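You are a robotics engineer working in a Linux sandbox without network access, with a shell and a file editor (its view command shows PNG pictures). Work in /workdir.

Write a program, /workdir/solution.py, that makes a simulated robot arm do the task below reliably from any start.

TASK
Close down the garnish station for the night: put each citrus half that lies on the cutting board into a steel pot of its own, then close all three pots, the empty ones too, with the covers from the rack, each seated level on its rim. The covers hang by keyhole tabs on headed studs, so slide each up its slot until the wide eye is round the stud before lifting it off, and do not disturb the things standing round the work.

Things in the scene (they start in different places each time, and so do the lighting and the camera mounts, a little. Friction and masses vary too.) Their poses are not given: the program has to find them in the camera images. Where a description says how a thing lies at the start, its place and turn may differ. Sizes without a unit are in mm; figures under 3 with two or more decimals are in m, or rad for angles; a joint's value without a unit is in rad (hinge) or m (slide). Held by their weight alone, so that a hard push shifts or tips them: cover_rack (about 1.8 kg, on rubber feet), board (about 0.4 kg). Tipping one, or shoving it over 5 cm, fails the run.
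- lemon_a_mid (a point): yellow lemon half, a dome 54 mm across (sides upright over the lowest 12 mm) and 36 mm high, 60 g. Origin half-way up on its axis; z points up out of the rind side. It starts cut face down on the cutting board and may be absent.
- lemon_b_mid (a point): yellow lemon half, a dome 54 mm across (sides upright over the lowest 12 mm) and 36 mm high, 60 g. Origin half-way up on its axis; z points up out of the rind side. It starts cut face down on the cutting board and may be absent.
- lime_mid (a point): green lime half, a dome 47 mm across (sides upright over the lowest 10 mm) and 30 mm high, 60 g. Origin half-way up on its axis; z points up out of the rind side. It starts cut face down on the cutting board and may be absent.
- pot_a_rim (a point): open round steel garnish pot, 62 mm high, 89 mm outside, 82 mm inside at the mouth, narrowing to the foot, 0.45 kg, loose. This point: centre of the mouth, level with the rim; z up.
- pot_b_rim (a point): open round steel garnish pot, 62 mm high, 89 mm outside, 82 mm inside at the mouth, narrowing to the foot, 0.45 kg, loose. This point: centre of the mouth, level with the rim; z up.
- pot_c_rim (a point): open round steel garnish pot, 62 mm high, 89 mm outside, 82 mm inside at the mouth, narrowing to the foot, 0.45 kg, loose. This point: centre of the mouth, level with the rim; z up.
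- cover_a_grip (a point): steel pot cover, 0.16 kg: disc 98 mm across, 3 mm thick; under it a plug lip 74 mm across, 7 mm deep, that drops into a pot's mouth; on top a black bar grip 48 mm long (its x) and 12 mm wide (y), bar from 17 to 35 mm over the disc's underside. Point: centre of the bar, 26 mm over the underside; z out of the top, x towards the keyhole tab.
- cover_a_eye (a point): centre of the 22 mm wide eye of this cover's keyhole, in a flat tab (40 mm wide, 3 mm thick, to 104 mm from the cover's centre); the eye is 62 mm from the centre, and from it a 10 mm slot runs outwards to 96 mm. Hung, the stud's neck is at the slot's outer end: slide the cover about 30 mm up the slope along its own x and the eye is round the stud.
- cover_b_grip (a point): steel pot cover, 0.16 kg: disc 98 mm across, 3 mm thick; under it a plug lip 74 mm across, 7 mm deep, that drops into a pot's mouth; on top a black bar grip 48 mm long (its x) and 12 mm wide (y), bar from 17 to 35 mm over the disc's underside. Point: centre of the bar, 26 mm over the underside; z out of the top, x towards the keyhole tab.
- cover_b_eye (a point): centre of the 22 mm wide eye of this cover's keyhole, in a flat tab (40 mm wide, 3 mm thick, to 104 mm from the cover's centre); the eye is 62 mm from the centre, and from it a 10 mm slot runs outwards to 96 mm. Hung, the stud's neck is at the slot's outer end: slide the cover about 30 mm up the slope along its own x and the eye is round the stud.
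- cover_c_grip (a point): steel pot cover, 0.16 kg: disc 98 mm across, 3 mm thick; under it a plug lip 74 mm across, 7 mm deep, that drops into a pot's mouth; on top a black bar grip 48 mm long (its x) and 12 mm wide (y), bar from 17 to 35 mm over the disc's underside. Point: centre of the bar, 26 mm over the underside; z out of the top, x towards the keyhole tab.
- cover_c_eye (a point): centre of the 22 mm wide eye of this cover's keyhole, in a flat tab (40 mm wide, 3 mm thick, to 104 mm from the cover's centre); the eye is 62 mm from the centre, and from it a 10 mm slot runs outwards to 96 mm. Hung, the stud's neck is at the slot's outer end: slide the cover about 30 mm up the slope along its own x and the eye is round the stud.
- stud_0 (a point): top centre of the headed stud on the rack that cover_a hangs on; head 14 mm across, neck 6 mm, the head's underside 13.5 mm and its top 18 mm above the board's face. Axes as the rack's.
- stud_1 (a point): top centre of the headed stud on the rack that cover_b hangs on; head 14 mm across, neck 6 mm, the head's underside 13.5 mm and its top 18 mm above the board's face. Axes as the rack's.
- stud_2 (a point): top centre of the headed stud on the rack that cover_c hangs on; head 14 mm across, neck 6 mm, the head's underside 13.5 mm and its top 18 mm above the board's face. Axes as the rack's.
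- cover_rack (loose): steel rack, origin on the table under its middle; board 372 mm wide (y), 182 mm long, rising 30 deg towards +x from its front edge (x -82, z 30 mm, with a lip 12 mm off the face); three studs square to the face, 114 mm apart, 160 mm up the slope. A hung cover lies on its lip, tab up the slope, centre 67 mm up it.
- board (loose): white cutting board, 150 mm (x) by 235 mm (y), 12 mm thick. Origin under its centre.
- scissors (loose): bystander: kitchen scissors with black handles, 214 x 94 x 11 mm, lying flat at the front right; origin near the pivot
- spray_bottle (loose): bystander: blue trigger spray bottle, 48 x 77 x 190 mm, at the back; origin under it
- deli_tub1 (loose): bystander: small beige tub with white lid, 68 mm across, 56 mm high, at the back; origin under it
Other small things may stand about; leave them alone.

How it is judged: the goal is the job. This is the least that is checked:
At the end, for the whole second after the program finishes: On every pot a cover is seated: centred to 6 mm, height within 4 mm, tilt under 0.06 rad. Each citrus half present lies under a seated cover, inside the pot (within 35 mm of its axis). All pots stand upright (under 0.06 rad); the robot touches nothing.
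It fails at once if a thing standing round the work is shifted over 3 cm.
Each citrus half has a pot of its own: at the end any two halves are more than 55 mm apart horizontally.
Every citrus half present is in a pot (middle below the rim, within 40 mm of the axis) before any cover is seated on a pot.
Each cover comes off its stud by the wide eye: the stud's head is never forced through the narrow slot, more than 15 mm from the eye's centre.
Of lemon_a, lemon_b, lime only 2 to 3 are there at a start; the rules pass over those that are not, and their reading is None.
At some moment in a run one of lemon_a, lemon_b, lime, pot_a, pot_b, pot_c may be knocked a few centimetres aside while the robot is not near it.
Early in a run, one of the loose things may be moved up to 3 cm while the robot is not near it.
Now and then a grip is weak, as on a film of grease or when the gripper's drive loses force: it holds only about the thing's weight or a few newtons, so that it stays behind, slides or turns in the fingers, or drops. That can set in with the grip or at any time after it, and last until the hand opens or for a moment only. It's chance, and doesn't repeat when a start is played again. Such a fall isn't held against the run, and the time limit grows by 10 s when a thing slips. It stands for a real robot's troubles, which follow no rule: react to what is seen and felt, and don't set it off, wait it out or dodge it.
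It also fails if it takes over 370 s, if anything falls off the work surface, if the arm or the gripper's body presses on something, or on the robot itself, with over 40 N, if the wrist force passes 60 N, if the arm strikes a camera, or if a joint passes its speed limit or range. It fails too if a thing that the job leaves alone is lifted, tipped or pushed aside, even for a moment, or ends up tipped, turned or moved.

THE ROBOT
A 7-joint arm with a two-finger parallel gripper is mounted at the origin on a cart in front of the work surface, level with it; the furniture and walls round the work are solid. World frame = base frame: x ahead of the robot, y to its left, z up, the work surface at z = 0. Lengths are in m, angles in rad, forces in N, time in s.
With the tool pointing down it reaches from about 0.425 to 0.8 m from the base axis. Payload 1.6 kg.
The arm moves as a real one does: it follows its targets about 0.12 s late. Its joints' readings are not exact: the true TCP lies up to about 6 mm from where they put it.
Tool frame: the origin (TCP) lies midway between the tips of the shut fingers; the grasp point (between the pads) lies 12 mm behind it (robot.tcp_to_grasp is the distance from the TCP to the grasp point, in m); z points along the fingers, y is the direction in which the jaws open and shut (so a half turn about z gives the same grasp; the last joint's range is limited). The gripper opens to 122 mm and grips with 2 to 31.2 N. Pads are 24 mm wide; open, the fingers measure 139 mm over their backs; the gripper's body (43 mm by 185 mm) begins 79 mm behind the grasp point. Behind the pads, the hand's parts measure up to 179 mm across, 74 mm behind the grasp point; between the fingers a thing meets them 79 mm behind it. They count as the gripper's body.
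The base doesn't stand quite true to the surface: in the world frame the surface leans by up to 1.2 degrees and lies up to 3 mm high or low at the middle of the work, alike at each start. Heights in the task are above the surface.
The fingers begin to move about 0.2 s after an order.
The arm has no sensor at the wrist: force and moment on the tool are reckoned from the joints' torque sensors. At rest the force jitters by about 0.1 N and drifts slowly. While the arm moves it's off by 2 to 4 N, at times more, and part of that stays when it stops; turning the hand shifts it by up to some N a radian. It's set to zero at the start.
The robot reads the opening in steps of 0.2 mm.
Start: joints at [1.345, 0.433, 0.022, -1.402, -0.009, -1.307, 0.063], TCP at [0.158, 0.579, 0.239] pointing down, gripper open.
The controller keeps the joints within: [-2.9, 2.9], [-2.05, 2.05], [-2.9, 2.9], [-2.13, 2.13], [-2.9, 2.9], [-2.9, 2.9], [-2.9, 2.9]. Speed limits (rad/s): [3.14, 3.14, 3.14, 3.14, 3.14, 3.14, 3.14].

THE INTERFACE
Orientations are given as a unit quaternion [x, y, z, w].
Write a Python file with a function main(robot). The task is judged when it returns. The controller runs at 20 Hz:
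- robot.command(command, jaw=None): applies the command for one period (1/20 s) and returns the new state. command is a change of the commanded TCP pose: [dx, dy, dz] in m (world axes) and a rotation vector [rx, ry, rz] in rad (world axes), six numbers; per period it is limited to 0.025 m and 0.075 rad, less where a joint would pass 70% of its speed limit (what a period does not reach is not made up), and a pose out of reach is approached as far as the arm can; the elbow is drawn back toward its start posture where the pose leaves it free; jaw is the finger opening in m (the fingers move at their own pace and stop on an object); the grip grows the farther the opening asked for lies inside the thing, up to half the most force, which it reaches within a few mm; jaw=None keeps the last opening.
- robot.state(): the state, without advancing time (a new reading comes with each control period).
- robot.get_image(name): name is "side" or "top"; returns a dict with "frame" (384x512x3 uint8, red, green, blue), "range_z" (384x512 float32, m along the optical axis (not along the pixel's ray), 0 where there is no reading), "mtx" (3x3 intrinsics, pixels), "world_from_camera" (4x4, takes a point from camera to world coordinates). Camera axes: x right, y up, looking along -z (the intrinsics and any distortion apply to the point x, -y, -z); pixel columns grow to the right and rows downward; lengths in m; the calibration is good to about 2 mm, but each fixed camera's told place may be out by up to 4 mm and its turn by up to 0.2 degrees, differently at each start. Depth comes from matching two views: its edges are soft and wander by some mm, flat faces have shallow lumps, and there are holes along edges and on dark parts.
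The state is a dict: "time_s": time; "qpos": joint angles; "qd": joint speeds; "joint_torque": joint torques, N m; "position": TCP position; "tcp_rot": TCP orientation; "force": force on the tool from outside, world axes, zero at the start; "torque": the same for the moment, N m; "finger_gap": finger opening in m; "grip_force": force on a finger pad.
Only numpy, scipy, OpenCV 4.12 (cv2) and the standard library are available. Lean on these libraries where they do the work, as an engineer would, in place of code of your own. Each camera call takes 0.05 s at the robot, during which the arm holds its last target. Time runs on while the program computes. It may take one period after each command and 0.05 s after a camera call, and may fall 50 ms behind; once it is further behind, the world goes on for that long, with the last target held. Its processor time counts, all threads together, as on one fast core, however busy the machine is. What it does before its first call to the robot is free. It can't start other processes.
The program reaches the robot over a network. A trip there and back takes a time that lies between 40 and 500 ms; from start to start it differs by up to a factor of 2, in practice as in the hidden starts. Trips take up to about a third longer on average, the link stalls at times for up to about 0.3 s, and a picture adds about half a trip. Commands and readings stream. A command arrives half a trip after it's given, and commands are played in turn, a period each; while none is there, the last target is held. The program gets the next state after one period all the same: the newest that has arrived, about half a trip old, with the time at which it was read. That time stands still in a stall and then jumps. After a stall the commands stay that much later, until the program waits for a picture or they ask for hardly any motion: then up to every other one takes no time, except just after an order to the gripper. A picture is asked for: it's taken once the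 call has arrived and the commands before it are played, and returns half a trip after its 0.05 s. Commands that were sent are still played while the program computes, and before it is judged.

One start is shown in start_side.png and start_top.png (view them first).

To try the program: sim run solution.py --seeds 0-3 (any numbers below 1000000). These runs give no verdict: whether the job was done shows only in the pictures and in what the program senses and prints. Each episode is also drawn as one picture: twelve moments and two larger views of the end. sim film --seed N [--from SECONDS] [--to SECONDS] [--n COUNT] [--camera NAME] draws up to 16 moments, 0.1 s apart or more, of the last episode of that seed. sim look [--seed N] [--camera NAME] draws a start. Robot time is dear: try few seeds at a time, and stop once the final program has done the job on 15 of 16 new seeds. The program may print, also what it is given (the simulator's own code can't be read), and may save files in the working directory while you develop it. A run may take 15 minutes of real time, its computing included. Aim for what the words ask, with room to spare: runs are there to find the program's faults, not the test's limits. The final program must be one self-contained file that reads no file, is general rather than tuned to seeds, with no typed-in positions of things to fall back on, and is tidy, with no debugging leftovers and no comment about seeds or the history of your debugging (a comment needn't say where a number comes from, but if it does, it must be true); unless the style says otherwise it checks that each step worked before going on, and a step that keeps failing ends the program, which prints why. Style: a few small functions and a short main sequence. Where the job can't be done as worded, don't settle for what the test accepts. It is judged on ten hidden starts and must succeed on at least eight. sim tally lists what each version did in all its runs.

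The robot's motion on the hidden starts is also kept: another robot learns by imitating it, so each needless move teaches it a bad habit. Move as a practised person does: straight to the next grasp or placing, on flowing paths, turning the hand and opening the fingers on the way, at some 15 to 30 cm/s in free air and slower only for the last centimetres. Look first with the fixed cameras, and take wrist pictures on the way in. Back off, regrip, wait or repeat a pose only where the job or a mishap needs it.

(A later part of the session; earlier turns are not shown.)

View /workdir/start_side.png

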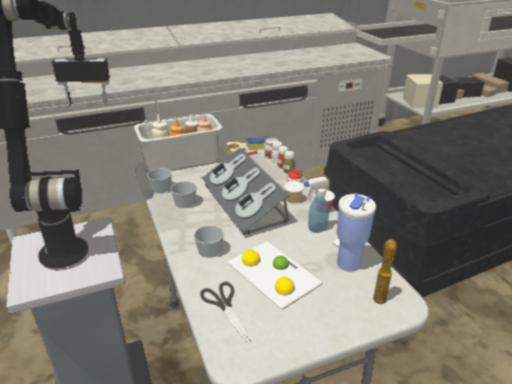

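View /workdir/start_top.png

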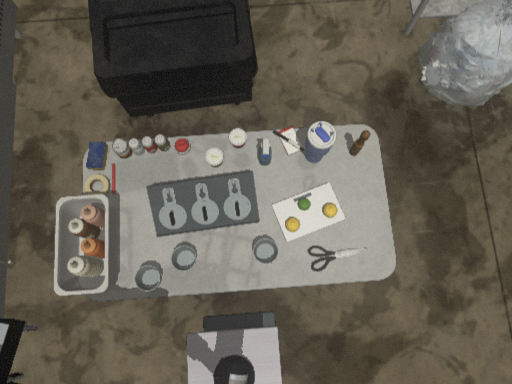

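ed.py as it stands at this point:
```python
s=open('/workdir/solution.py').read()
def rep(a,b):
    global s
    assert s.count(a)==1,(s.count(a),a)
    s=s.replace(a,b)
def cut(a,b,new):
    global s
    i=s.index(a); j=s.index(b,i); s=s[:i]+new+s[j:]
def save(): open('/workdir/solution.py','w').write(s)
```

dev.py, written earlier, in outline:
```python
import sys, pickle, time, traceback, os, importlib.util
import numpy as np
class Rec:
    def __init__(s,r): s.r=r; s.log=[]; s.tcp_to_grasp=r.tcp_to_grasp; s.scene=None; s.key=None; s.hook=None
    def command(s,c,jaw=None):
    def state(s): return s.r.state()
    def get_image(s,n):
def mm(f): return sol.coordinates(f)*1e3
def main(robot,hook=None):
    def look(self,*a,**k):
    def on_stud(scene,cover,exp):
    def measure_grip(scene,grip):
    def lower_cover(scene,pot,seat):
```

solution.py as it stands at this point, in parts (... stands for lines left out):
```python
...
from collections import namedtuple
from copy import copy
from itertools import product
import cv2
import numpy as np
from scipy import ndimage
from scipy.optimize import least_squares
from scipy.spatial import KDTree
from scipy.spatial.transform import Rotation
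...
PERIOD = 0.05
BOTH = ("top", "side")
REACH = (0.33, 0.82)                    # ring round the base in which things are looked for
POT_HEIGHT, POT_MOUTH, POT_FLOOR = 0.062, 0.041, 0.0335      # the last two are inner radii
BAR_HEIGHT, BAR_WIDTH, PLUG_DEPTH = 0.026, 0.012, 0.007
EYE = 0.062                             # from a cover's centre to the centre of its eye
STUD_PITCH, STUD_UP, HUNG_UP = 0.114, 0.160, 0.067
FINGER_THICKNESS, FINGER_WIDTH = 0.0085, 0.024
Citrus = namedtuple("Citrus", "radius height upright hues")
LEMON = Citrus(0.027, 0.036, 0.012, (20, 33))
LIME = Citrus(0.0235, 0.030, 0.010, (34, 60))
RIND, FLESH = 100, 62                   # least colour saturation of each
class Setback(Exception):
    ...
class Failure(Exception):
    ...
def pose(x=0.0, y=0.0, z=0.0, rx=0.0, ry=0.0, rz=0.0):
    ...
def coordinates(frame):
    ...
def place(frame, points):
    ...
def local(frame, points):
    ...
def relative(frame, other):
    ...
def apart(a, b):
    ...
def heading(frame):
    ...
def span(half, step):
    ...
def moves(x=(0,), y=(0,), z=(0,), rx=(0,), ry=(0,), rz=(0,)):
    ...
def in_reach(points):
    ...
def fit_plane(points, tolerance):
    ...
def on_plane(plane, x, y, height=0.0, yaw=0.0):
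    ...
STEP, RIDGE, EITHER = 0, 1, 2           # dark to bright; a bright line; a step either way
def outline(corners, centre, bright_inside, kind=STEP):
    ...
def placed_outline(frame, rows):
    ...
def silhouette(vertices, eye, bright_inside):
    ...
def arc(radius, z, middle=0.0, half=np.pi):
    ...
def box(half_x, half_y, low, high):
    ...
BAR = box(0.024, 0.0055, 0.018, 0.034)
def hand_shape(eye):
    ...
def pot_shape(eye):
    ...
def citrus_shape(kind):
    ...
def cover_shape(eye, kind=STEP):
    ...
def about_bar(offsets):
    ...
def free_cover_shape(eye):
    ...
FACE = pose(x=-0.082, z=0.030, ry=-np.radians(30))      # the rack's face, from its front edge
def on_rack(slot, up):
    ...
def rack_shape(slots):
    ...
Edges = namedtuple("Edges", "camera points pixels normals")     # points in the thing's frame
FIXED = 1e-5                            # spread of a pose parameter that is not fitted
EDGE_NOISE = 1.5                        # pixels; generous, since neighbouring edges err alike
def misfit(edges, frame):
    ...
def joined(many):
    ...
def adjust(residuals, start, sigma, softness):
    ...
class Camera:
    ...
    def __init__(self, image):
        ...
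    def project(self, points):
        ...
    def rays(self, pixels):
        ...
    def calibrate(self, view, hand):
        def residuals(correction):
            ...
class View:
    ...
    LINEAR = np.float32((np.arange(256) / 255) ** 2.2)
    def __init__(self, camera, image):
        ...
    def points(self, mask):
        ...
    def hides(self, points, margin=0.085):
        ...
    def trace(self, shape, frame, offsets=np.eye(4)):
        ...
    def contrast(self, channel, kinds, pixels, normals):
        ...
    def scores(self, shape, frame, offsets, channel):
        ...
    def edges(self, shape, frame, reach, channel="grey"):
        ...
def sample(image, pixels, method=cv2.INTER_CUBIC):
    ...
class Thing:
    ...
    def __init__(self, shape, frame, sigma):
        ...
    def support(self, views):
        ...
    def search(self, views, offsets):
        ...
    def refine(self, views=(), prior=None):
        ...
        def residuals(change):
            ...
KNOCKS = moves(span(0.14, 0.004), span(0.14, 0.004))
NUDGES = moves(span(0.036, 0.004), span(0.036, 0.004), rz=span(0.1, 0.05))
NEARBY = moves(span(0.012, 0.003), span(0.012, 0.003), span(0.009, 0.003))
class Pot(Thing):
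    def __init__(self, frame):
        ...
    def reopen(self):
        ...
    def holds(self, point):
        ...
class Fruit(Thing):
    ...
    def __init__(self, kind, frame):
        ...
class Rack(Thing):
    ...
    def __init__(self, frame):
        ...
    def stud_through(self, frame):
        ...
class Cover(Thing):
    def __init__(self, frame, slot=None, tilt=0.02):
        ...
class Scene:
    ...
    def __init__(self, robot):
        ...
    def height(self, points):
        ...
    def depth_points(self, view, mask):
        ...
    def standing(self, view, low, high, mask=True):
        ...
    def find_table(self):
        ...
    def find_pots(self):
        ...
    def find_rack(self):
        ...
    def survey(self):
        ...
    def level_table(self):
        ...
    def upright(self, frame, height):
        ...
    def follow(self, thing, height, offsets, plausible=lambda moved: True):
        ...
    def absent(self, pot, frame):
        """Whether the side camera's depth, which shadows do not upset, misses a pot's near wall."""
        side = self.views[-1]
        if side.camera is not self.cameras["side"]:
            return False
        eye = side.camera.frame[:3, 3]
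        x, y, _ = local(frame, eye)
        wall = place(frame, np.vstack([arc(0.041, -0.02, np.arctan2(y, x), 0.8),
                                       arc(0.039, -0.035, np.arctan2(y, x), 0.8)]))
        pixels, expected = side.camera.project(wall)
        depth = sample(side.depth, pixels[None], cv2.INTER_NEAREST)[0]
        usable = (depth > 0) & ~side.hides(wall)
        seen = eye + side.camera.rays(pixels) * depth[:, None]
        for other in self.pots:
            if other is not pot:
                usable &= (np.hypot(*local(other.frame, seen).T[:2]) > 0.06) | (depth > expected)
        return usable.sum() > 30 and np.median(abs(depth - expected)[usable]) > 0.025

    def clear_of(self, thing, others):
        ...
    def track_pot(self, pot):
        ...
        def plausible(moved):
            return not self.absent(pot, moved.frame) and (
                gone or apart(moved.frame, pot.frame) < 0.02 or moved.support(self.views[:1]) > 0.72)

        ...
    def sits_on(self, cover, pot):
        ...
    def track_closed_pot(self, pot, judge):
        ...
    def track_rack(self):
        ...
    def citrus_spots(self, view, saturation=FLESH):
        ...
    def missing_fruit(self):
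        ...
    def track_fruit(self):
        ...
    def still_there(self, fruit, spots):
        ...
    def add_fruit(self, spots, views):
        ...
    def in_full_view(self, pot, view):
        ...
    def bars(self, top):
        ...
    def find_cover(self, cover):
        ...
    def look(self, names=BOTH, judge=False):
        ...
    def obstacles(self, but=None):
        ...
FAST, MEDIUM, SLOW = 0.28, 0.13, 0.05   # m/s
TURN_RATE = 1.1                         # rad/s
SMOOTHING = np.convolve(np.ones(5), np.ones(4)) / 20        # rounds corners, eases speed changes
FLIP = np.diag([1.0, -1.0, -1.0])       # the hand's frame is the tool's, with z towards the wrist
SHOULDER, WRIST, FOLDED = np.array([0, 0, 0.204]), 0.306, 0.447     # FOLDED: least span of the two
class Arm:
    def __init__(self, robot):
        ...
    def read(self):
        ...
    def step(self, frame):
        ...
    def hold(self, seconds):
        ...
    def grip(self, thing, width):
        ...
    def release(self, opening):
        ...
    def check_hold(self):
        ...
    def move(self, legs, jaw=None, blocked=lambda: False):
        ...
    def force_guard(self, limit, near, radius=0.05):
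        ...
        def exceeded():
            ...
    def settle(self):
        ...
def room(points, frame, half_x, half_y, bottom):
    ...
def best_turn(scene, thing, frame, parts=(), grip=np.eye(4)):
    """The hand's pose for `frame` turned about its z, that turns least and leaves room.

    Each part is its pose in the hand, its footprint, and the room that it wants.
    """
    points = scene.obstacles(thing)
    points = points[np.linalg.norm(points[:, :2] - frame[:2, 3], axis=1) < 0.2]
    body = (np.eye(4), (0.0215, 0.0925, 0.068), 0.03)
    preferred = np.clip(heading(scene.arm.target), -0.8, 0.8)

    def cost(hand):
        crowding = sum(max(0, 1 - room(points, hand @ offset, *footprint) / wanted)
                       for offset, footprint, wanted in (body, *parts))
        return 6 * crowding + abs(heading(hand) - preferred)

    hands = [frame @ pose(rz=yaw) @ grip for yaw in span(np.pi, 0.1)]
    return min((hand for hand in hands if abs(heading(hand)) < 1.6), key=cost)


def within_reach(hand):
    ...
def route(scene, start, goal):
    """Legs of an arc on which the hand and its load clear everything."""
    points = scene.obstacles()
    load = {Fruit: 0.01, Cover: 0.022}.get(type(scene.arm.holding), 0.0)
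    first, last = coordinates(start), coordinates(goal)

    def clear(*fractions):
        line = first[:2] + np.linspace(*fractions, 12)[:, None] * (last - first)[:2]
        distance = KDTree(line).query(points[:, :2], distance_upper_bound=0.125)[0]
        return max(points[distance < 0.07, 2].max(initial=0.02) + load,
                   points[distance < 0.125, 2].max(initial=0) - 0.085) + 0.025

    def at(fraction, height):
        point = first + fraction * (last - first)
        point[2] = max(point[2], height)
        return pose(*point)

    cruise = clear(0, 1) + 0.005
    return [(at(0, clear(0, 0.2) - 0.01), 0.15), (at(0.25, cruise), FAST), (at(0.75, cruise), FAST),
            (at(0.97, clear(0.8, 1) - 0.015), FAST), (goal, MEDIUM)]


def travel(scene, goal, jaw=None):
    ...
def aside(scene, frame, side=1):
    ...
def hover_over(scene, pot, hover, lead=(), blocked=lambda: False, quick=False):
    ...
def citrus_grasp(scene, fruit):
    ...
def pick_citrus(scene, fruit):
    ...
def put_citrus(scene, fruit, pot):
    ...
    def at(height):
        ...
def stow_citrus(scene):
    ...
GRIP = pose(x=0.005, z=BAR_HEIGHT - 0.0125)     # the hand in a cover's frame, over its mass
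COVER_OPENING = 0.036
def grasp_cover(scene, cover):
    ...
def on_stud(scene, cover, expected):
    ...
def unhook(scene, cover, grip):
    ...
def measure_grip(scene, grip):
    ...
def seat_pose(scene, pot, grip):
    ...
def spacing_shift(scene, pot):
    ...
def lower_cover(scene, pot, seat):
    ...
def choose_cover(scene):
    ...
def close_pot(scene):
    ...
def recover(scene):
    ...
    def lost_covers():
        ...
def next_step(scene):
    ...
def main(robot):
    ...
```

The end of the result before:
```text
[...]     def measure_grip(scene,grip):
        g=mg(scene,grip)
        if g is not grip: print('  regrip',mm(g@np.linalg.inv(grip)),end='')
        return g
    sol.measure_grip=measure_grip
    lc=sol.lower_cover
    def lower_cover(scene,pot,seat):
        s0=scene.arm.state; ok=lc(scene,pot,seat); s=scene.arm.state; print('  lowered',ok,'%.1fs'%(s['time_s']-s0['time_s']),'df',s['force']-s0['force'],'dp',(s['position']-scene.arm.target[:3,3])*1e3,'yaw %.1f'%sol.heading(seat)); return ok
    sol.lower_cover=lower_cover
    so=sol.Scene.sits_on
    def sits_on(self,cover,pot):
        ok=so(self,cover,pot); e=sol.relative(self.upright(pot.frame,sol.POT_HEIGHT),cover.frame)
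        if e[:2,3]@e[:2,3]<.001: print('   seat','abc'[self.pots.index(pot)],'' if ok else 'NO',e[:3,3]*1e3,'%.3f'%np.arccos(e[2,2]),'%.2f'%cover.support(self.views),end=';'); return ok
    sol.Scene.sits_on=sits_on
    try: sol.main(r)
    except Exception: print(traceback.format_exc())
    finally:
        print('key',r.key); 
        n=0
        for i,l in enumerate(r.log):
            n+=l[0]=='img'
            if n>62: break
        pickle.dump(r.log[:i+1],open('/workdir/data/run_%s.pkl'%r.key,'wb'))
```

```bash
cd /workdir && sed -n '1001,$p' solution.py; wc solution.py; cat dev_drop.py dev_off.py pl2.py pl3.py; sim tally | tail -30
```

```text
    arm.grip(fruit, 2 * fruit.kind.radius)


def put_citrus(scene, fruit, pot):
    """Lower the half as deep as the fingers fit into the narrowing pot, and let go."""
    arm = scene.arm
    corner = np.hypot(fruit.kind.radius + 0.0015 + FINGER_THICKNESS, FINGER_WIDTH / 2)
    depth = (POT_MOUTH - corner) / (POT_MOUTH - POT_FLOOR) * (POT_HEIGHT - 0.003)

    def at(height):
        lowest = best_turn(scene, pot, scene.upright(pot.frame, POT_HEIGHT - depth))
        return within_reach(lowest @ pose(z=depth + height))

    hover_over(scene, pot, lambda: at(0.04), quick=any(p.filled for p in scene.pots))
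    arm.move([(at(0.02), MEDIUM), (at(-depth), 0.08)], blocked=arm.force_guard(12, at(0)))
    arm.release(arm.state["finger_gap"] + 0.003)
    pot.filled = True


def stow_citrus(scene):
    """The nearest loose half into a pot; far pots first, so that none passes over a full one."""
    fruit = min(scene.loose, key=lambda f: apart(f.frame, scene.arm.target))
    pick_citrus(scene, fruit)
    empty = sorted((p for p in scene.pots if not p.filled), key=lambda p: apart(p.frame, fruit.frame))
    put_citrus(scene, fruit, empty[:len(scene.loose) + 1][-1])


# ---------------------------------------------------------------- the covers

GRIP = pose(x=0.005, z=BAR_HEIGHT - 0.0125)     # the hand in a cover's frame, over its mass
COVER_OPENING = 0.036


def grasp_cover(scene, cover):
    """Close on the bar. Returns the grip: the hand's pose in the cover's frame."""
    arm = scene.arm
    slope = np.arcsin(cover.frame[2, 0])
    grip = about_bar(pose(ry=slope - np.clip(slope, -0.56, 0.56))) @ GRIP
    if abs(heading(cover.frame)) > np.pi / 2:
        grip = grip @ pose(rz=np.pi)
    if (cover.frame @ grip)[2, 2] < 0.65:
        raise Failure("a fallen cover leans too steeply to be taken by its bar")
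    legs = route(scene, arm.target, cover.frame @ grip @ pose(z=0.05))
    if cover.slot is None or not any(pot.cover for pot in scene.pots):
        arm.move(legs, COVER_OPENING)
        scene.look()
        if scene.loose or scene.missing_fruit() > 0:
            raise Setback("a citrus half is not in its pot")
        if cover.slot is None and scene.rack.stud_through(cover.frame) is not None:
            on_stud(scene, cover, cover.frame)
        legs = []
    grasp = cover.frame @ grip
    cover.slot = None
    legs += [(grasp @ pose(z=0.03), MEDIUM), (grasp @ pose(z=0.012), MEDIUM), (grasp, SLOW)]
    if not arm.move(legs, COVER_OPENING, arm.force_guard(12, grasp)):
        cover.lost = True
        raise Setback("the fingers met something on the way to a cover")
    arm.grip(cover, BAR_WIDTH)
    return grip


def on_stud(scene, cover, expected):
    """Place a cover that lies on the rack's face, however far up its slot it is."""
    face = scene.rack.frame @ FACE
    x, y, _, _, _, yaw = coordinates(relative(face, expected))
    seen = Thing(cover_shape, face @ pose(x, y, PLUG_DEPTH + 0.0005, rz=yaw),
                 [0.01, 0.003, 0.0005, FIXED, FIXED, 0.02])
    seen.search(scene.views, moves(span(0.036, 0.002)))
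    seen.refine(scene.views)
    cover.frame = seen.frame
    cover.lost = not seen.support(scene.views) > 0.4
    if cover.lost:
        scene.arm.release(COVER_OPENING)
        raise Setback("a cover is not where it should be on the rack")


def unhook(scene, cover, grip):
    """Slide the eye round the stud and see that it is. The grip and hand pose to lift off with."""
    arm = scene.arm
    slid = cover.frame @ pose(*scene.rack.stud_through(cover.frame) - (EYE, 0), 0.001)
    arm.move([(slid @ grip, 0.07)])
    scene.look(("top",))
    on_stud(scene, cover, slid)
    stud = scene.rack.stud_through(cover.frame)
    if stud is None or np.linalg.norm(stud - (EYE, 0)) > 0.007:
        arm.release(COVER_OPENING)
        raise Setback("a cover did not follow the hand up its slot")
    short, aside = stud - (EYE, 0)
    if abs(short) < 0.003:
        return grip, slid @ pose(short / 2, aside / 2) @ grip
    return pose(x=short) @ grip, slid @ pose(short, aside / 2) @ grip


def measure_grip(scene, grip):
    """The grip as it was taken, unless the pictures show that the bar has slid or turned."""
    taken = Thing(free_cover_shape, scene.arm.hand @ np.linalg.inv(grip),
                  [0.003, FIXED, 0.002, FIXED, 0.04, FIXED])
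    seen = copy(taken)
    seen.search(scene.views, about_bar(moves(span(0.018, 0.003), z=np.arange(-0.015, 0.007, 0.003),
                                             ry=span(0.6, 0.04))))
    seen.refine(scene.views)
    slipped = seen.support(scene.views) > max(0.4, taken.support(scene.views) + 0.1)
    return relative(seen.frame, scene.arm.hand) if slipped else grip


def seat_pose(scene, pot, grip):
    """The hand's pose with the cover seated and its tab clear of everything."""
    tab = (np.linalg.inv(grip) @ pose(x=0.076), (0.028, 0.02, -0.03), 0.03)
    return best_turn(scene, pot, scene.upright(pot.frame, POT_HEIGHT), [tab], grip)


def spacing_shift(scene, pot):
    """How far a pot must be drawn from its neighbours for their covers not to overlap."""
    shift = np.zeros(2)
    for other in scene.pots:
        distance = apart(pot.frame, other.frame)
        if other is not pot and distance < 0.101:
            shift += (pot.frame - other.frame)[:2, 3] * (0.106 / distance - 1)
    return shift


def lower_cover(scene, pot, seat):
    """Lower the lip into the mouth. False if the hand feels the rim in the way."""
    arm = scene.arm
    shift = spacing_shift(scene, pot)
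    start = arm.state["force"][2]
    low = pose(z=0.004 if shift.any() else 0.002) @ seat
    arm.move([(pose(z=0.015) @ seat, MEDIUM), (low, 0.035)])
    arm.settle()
    if arm.hand[2, 3] - low[2, 3] > 0.0025 or arm.state["force"][2] - start > 4:
        return False
    if shift.any():
        play = 0.004 * shift / np.linalg.norm(shift)
        arm.move([(pose(*shift + play) @ low, 0.03), (pose(*shift, 0.002) @ seat, 0.02)])
        pot.frame, pot.evidence = pose(*shift) @ pot.frame, {}
    return True


def choose_cover(scene):
    """The next cover and its pot: a loose one to the nearest, otherwise from right to left."""
    for pot in scene.pots:
        if pot.cover and any(apart(pot.cover.frame @ pose(x=0.09), other.frame) < 0.06
                             for other in scene.pots if not other.cover):
            pot.reopen()                # its tab is over an open pot
    pots = [pot for pot in scene.pots if not pot.cover]
    spare = [c for c in scene.covers if all(c is not pot.cover for pot in scene.pots)]
    loose = [cover for cover in spare if cover.slot is None]
    if loose:
        return min(product(loose, pots), key=lambda pair: apart(pair[0].frame, pair[1].frame))
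    return min(spare, key=lambda cover: cover.slot), min(pots, key=lambda pot: pot.frame[1, 3])


def close_pot(scene):
    arm = scene.arm
    cover, pot = choose_cover(scene)
    grip = grasp_cover(scene, cover)
    start = arm.target
    if scene.rack.stud_through(cover.frame) is not None:
        grip, start = unhook(scene, cover, grip)
    lift = [(start, SLOW), (start @ pose(z=0.015), SLOW), (start @ pose(z=0.04), MEDIUM)]
    if not hover_over(scene, pot, lambda: pose(z=0.035) @ seat_pose(scene, pot, grip), lift,
                      arm.force_guard(12, start, 0.025)):
        arm.move(lift[:1])
        arm.release(COVER_OPENING)
        cover.lost = True
        raise Setback("a cover caught on something as it was lifted")
    grip = measure_grip(scene, grip)
    seated = lower_cover(scene, pot, seat_pose(scene, pot, grip))
    cover.frame = arm.target @ np.linalg.inv(grip)
    arm.release(COVER_OPENING)
    if not seated:
        cover.lost = True
        pot.reopen()
        raise Setback("a cover's lip did not go into the pot")
    pot.cover = cover


# ---------------------------------------------------------------- the job

def recover(scene):
    """Find what has got away: from where the arm is, or else from either side."""
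    def lost_covers():
        return [cover for cover in scene.covers if cover.lost]

    here = scene.arm.target
    for side in (1, -1):
        travel(scene, aside(scene, here, side))
        scene.look(judge=True)
        for cover in lost_covers():
            scene.find_cover(cover)
            for pot in scene.pots:
                if not (cover.lost or pot.cover) and scene.sits_on(cover, pot):
                    pot.cover, pot.lost = cover, False
        if scene.missing_fruit() <= 0 and not lost_covers():
            return
    raise Setback("a cover cannot be found" if lost_covers() else "a citrus half cannot be found")


def next_step(scene):
    """Do the next thing that the scene calls for. True once all is done and has been checked."""
    if scene.missing_fruit() > 0 or any(cover.lost for cover in scene.covers):
        recover(scene)
    elif scene.loose:
        stow_citrus(scene)
    elif not all(pot.cover for pot in scene.pots):
        close_pot(scene)
    else:
        travel(scene, aside(scene, scene.arm.target))
        scene.look(judge=True)
        return all(pot.cover for pot in scene.pots)
    return False


def main(robot):
    setbacks = []
    try:
        scene = Scene(robot)
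        for _ in range(30):
            try:
                if next_step(scene):
                    print("Done: the citrus is in the pots and all three covers are seated.")
                    return
            except Setback as setback:
                print(f"Setback: {setback}.")
                setbacks.append(str(setback))
                if setbacks.count(setbacks[-1]) > 4:
                    raise Failure(f"again and again, {setback}")
        raise Failure("the steps do not lead to an end")
    except Failure as failure:
        print(f"Gave up: {failure}.")
 1230  6341 55801 solution.py
import sys; sys.path.insert(0,'/workdir')
import dev, numpy as np
sol=dev.sol
def main(robot):
    st=dict(n=0,held=None,count=0,open=0,rng=None)
    def hook(r,jaw):
        if st['rng'] is None:
            st['rng']=np.random.default_rng(int(float(r.key)*1e5)); g=st['rng']
            st['plan']={'Fruit':[g.integers(15,60),None,None],'Cover':[g.integers(38,62),None,g.integers(45,70)]}
        h=r.scene.arm.holding
        if h is not st['held']:
            st['held']=h; st['count']=0
            if h is not None:
                p=st['plan'][type(h).__name__]; st['at']=p.pop(0) if p else None
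        st['count']+=1
        if h is not None and st['at']==st['count']:
            st['open']=6; print('  FORCED DROP t%.1f'%r.scene.arm.state['time_s'],r.scene.arm.target[:3,3]*1e3)
        if st['open']:
            st['open']-=1; return r.scene.arm.held_width+0.006
        return jaw
    fc=sol.Scene.find_cover
    def find_cover(self,c):
        fc(self,c); print('  find',not c.lost,dev.mm(c.frame),'%.2f'%c.support(self.views))
    sol.Scene.find_cover=find_cover
    dev.main(robot,hook)
import sys; sys.path.insert(0,'/workdir')
import dev, numpy as np
sol=dev.sol
def main(robot):
    lc=sol.lower_cover; offs=[(0.006,0),(0,-0.007),(0,0),(-0.008,0.005)]
    def lower(scene,pot,seat):
        o=offs.pop(0) if offs else (0,0); print('  OFFSET',o,'t%.1f'%scene.arm.state['time_s'])
        return lc(scene,pot,sol.pose(*o)@seat)
    sol.lower_cover=lower
    dev.main(robot)
import pickle,sys,numpy as np
np.set_printoptions(precision=1,suppress=True,linewidth=170)
log=pickle.load(open('data/run_%s.pkl'%sys.argv[1],'rb'))
a,b=float(sys.argv[2]),float(sys.argv[3]); st=int(sys.argv[4]) if len(sys.argv)>4 else 1
for i,l in enumerate([l for l in log if l[0] in('cmd','img')]):
    s=l[3]
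    if a<s['time_s']<b:
        if l[0]=='img': print('IMG',l[1],'%.2f'%s['time_s'],s['position']*1e3)
        elif l[4] is not None and i%st==0: print('%.2f'%s['time_s'],l[4][:3,3]*1e3+l[1][:3]*1e3,s['position']*1e3,s['force'],'%.1f %.1f'%(s['finger_gap']*1e3,s['grip_force']),l[2] and round(l[2],3))
import pickle,sys,numpy as np
np.set_printoptions(precision=1,suppress=True,linewidth=190)
log=pickle.load(open('data/run_%s.pkl'%sys.argv[1],'rb'))
a,b=float(sys.argv[2]),float(sys.argv[3]); st=int(sys.argv[4]) if len(sys.argv)>4 else 1
for i,l in enumerate([l for l in log if l[0] in('cmd','img')]):
    s=l[3]
    if a<s['time_s']<b:
        if l[0]=='img': print('IMG',l[1],'%.2f'%s['time_s'],s['position']*1e3,(s['qpos']*1e3).round().astype(int))
        elif l[4] is not None and i%st==0: print('%.2f'%s['time_s'],l[4][:3,3]*1e3+l[1][:3]*1e3,s['position']*1e3,(s['qpos']*1e3).round().astype(int),s['force'],'%.1f'%(s['finger_gap']*1e3))
version 1, cap.py: 4 runs, on seeds 0-3; peak wrist force 0 N, highest fall 0 mm, largest shift of a thing to be left alone 0 mm
version 2, cap.py: 12 runs, on seeds 4-15; peak wrist force 0 N, highest fall 0 mm, largest shift of a thing to be left alone 0 mm
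version 3, exp1.py: 1 runs, on seeds 0; peak wrist force 2 N, highest fall 0 mm, largest shift of a thing to be left alone 0 mm
version 4, dev.py: 2 runs, on seeds 0-1; peak wrist force 34 N, highest fall 8 mm, largest shift of a thing to be left alone 56 mm
version 5, dev.py: 4 runs, on seeds 0-3; peak wrist force 27 N, highest fall 20 mm, largest shift of a thing to be left alone 0 mm
version 6, dev_drop.py: 7 runs, on seeds 4-6; peak wrist force 24 N, highest fall 82 mm, largest shift of a thing to be left alone 0 mm
version 7, dev_off.py: 1 runs, on seeds 7; peak wrist force 16 N, highest fall 19 mm, largest shift of a thing to be left alone 0 mm
version 8, dev_off.py: 1 runs, on seeds 7; peak wrist force 10 N, highest fall 19 mm, largest shift of a thing to be left alone 0 mm
version 9, dev.py: 8 runs, on seeds 8-15; peak wrist force 6 N, highest fall 22 mm, largest shift of a thing to be left alone 1 mm
The program as it stands hasn't run.
```

```bash
cd /workdir && cp solution.py v9.py && cat > e30.py <<'E'
from ed import *
rep("np.clip(heading(scene.arm.target), -0.8, 0.8)","np.clip(heading(scene.arm.target), -0.3, 0.3)")
rep('''        point[2] = max(point[2], height)
''','''        point[2] = max(point[2], height)
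        point[3:] = (first + min(fraction / 0.75, 1) * (last - first))[3:]
''')
rep('''"""Legs of an arc on which the hand and its load clear everything."""''','''"""Legs of an arc that clears everything. The hand turns early, as turning makes it sway."""''')
cut('''    on_stud(scene, cover, slid)
''','''

def measure_grip''','''    on_stud(scene, cover, arm.hand @ np.linalg.inv(grip))
    stud = scene.rack.stud_through(cover.frame)
    if stud is None or abs(stud[0] - EYE) > 0.007:
        arm.release(COVER_OPENING)
        raise Setback("a cover did not follow the hand up its slot")
    short = stud[0] - EYE
    if abs(short) < 0.004:
        return grip, slid @ pose(x=short / 2) @ grip
    return pose(x=short) @ grip, slid @ pose(x=short) @ grip
''')
rep("seen.search(scene.views, moves(span(0.036, 0.002)))","seen.search(scene.views, moves(span(0.036, 0.002), span(0.004, 0.002)))")
rep('''    slipped = seen.support(scene.views) > max(0.4, taken.support(scene.views) + 0.1)
''','''    change = coordinates(relative(taken.frame, seen.frame))
    slipped = (seen.support(scene.views) > max(0.4, taken.support(scene.views) + 0.1)
               and (np.linalg.norm(change[:3]) > 0.005 or abs(change[4]) > 0.09))
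''')
rep('''                usable &= (np.hypot(*local(other.frame, seen).T[:2]) > 0.06) | (depth > expected)
''','''                distance = np.hypot(*local(other.frame, seen).T[:2])
                usable &= (distance > (0.115 if other.cover else 0.06)) | (depth > expected)
''')
rep('''            return not self.absent(pot, moved.frame) and (
                gone or apart(moved.frame, pot.frame) < 0.02 or moved.support(self.views[:1]) > 0.72)
''','''            if self.absent(pot, moved.frame):
                return False
            if apart(moved.frame, pot.frame) < 0.02:    # from above, a shadow can pass for the rim
                return self.views[-1].camera is self.cameras["side"]
            return gone or moved.support(self.views[:1]) > 0.72
''')
save()
E
python e30.py; awk 'length>100{print FILENAME": "FNR": "length}' solution.py; python -m pyflakes solution.py 2>&1 | head
cat > dev_rack.py <<'E'
import sys; sys.path.insert(0,'/workdir')
import dev, numpy as np
sol=dev.sol
def main(robot):
    st=dict(done=False)
    def hook(r,jaw):
        sc=r.scene
        if not st['done'] and sc.arm.state['time_s']>9:
            st['done']=True; print('  RACK belief off'); sc.rack.frame=sc.rack.frame@sol.pose(0.02,-0.022,rz=0.04); sc.rack.evidence={}
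        return jaw
    dev.main(robot,hook)
E
sim run dev.py --seeds 9 | grep -v "^ *t[0-9.]* *loose.*\[[01], [01], [01]\]$"; sim run dev_rack.py --seeds 14 | grep -v "^ *t[0-9.]* *loose.*\[[01], [01], [01]\]$"
```

```text
solution.py: 389: 102
solution.py: 1001: 101
solution.py: 1029: 102
seed 9: ran (58.91 s, 3.08 s of it while the program computed)
  peaks (forces smoothed over 0.04 s; joint_speed as a share of its limit): {'wrist_N': 4.71, 'joint_speed': 0.45}
  printed:
    t6.2  a[460.1 -78.6  61.5] b[449.4 310.5  62.1] c[426.4 130.7  62.1] R[621.2  49.7  -3.6] loose [ 529.7 -272.6   24.3] [ 580.9 -344.8   27.5] [0, 0, 0]
      t26.2 stud [ 0.8 -2.2]  lowered True 1.2s df [-0.5  1.1  1. ] dp [-0.4 -0.5  0.9] yaw 1.3
      t35.8 stud [31.1  0.1]Setback: a cover did not follow the hand up its slot.
    t38.7  c[388.3 158.5  64. ] loose [1, 0, 1]
      t38.7 stud [31.4  0.1]  t41.3 stud [ 0.4 -1.7]  lowered True 1.2s df [ 0.5 -1.1  2.6] dp [-0.2 -0.   0.6] yaw -0.4
      t49.8 stud [ 0.1 -0.1]  lowered True 1.2s df [0.3 0.1 0.2] dp [-0.1  0.1  0.9] yaw -0.1
       seat a  [-1.3 -1.5 -1.5] 0.001 0.71;   seat b  [-0.4 -0.7 -2. ] 0.002 0.80;   seat c  [-0.1 -0.3 -0.9] 0.003 0.59;Done: the citrus is in the pots and all three covers are seated.
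    key 0.30039
seed 9 drawn, picture: /workdir/pics/film_41_9.png
1 run
seed 14: ran (65.23 s, 3.33 s of it while the program computed)
  peaks (forces smoothed over 0.04 s; joint_speed as a share of its limit): {'wrist_N': 3.15, 'joint_speed': 0.38}
  printed:
    t6.3  a[ 458.3 -110.7   60.9] b[430.9 132.4  59.7] c[446.8 281.8  59. ] R[653.6  54.9  -7. ] loose [ 550.9 -283.6   25.7] [ 580.  -405.5   25.2] [ 599.1 -334.4   22.9] [0, 0, 0]
      RACK belief off
    t12.2  b[432.  130.2  61.8] c[448.4 279.   60.9] R[654.2  52.8  -5.2] loose [ 579.8 -405.6   25.8] [ 598.8 -334.8   23.5] [0, 0, 0]
      t38.2 stud [ 0.9 -0.8]  lowered True 1.2s df [-0.8 -0.7  0. ] dp [-0.1  0.2  1. ] yaw -0.6
      t47.1 stud [ 1.2 -1.7]t50.4  a[428.2 -82.5  63.5] loose [1, 1, 1]
      lowered True 1.2s df [ 0.8 -0.4  0.3] dp [ 0.  -0.4  0.6] yaw -0.5
      t55.7 stud [1.6 0.6]  lowered True 1.3s df [-1.4 -0.3 -0.7] dp [-0.1  0.1  0.6] yaw -0.9
       seat a  [-0.4  0.  -2.1] 0.008 0.51;   seat b  [-0.5  1.3 -1.9] 0.002 0.62;Done: the citrus is in the pots and all three covers are seated.
    key 0.30364
seed 14 drawn, picture: /workdir/pics/film_42_14.png
1 run
```

View /workdir/pics/film_42_14.png

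```bash
cd /workdir && cat sh.py; python sh.py 0.30364 64; python pl2.py 0.30364 0 7 6
```

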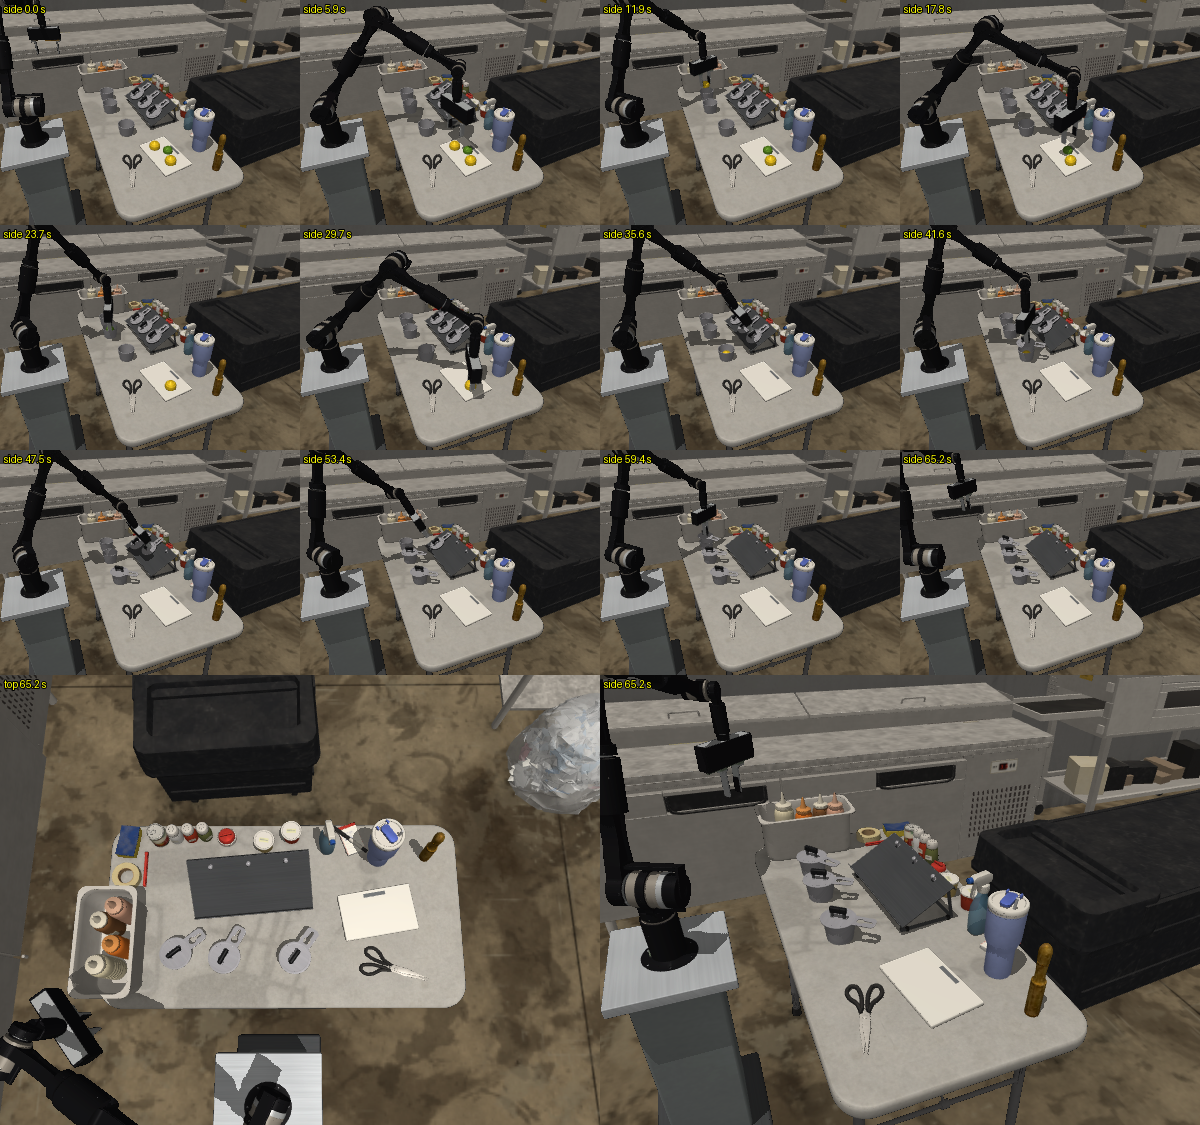

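```text
from t4 import *
key=sys.argv[1]; ts=[float(x) for x in sys.argv[2:]]
L=[l for l in looks(key) if len(l[0])==2]; print([round(l[1]['time_s']) for l in L]); out=[]
for t in ts:
    vs,s,info=min(L,key=lambda l:abs(l[1]['time_s']-t)); row=[]
    for n,v in vs.items():
        th=[Pot(f) for f in info['pots']]+[Cover(f) for f in info['covers']]
        org=(v.camera.project(np.array([.5,.03,.06]))[0]-(110,65)).round().astype(int)
        a=draw(v,th if 1 else [],(220,130),org=org,k=4); cv2.putText(a,'%.1f'%s['time_s'],(5,20),0,.7,(255,0,0),2); row.append(a)
    out.append(np.hstack(row))
cv2.imwrite('pics/sh_%s.png'%key,np.vstack(out))
[6, 12, 35, 41, 50, 59, 64]
IMG top 0.32 [151.7 579.9 238.2]
IMG side 0.78 [152.2 579.6 238.2]
IMG top 5.26 [ 555.5 -276.4  100.7]
IMG side 5.72 [ 555.4 -276.4   99.9]
6.32 [ 555.3 -276.9   99.7] [ 555.3 -276.8   99.9] [ 0.5  0.5 -0.9] 80.1 0.0 0.08
6.62 [ 553.5 -280.1   84.2] [ 555.2 -276.9   99.9] [ 0.4  0.4 -0.9] 80.1 0.0 0.08
6.92 [ 551.5 -283.4   52.5] [ 557.4 -278.1   93.2] [-0.5  0.  -0.8] 80.1 0.0 0.08
```

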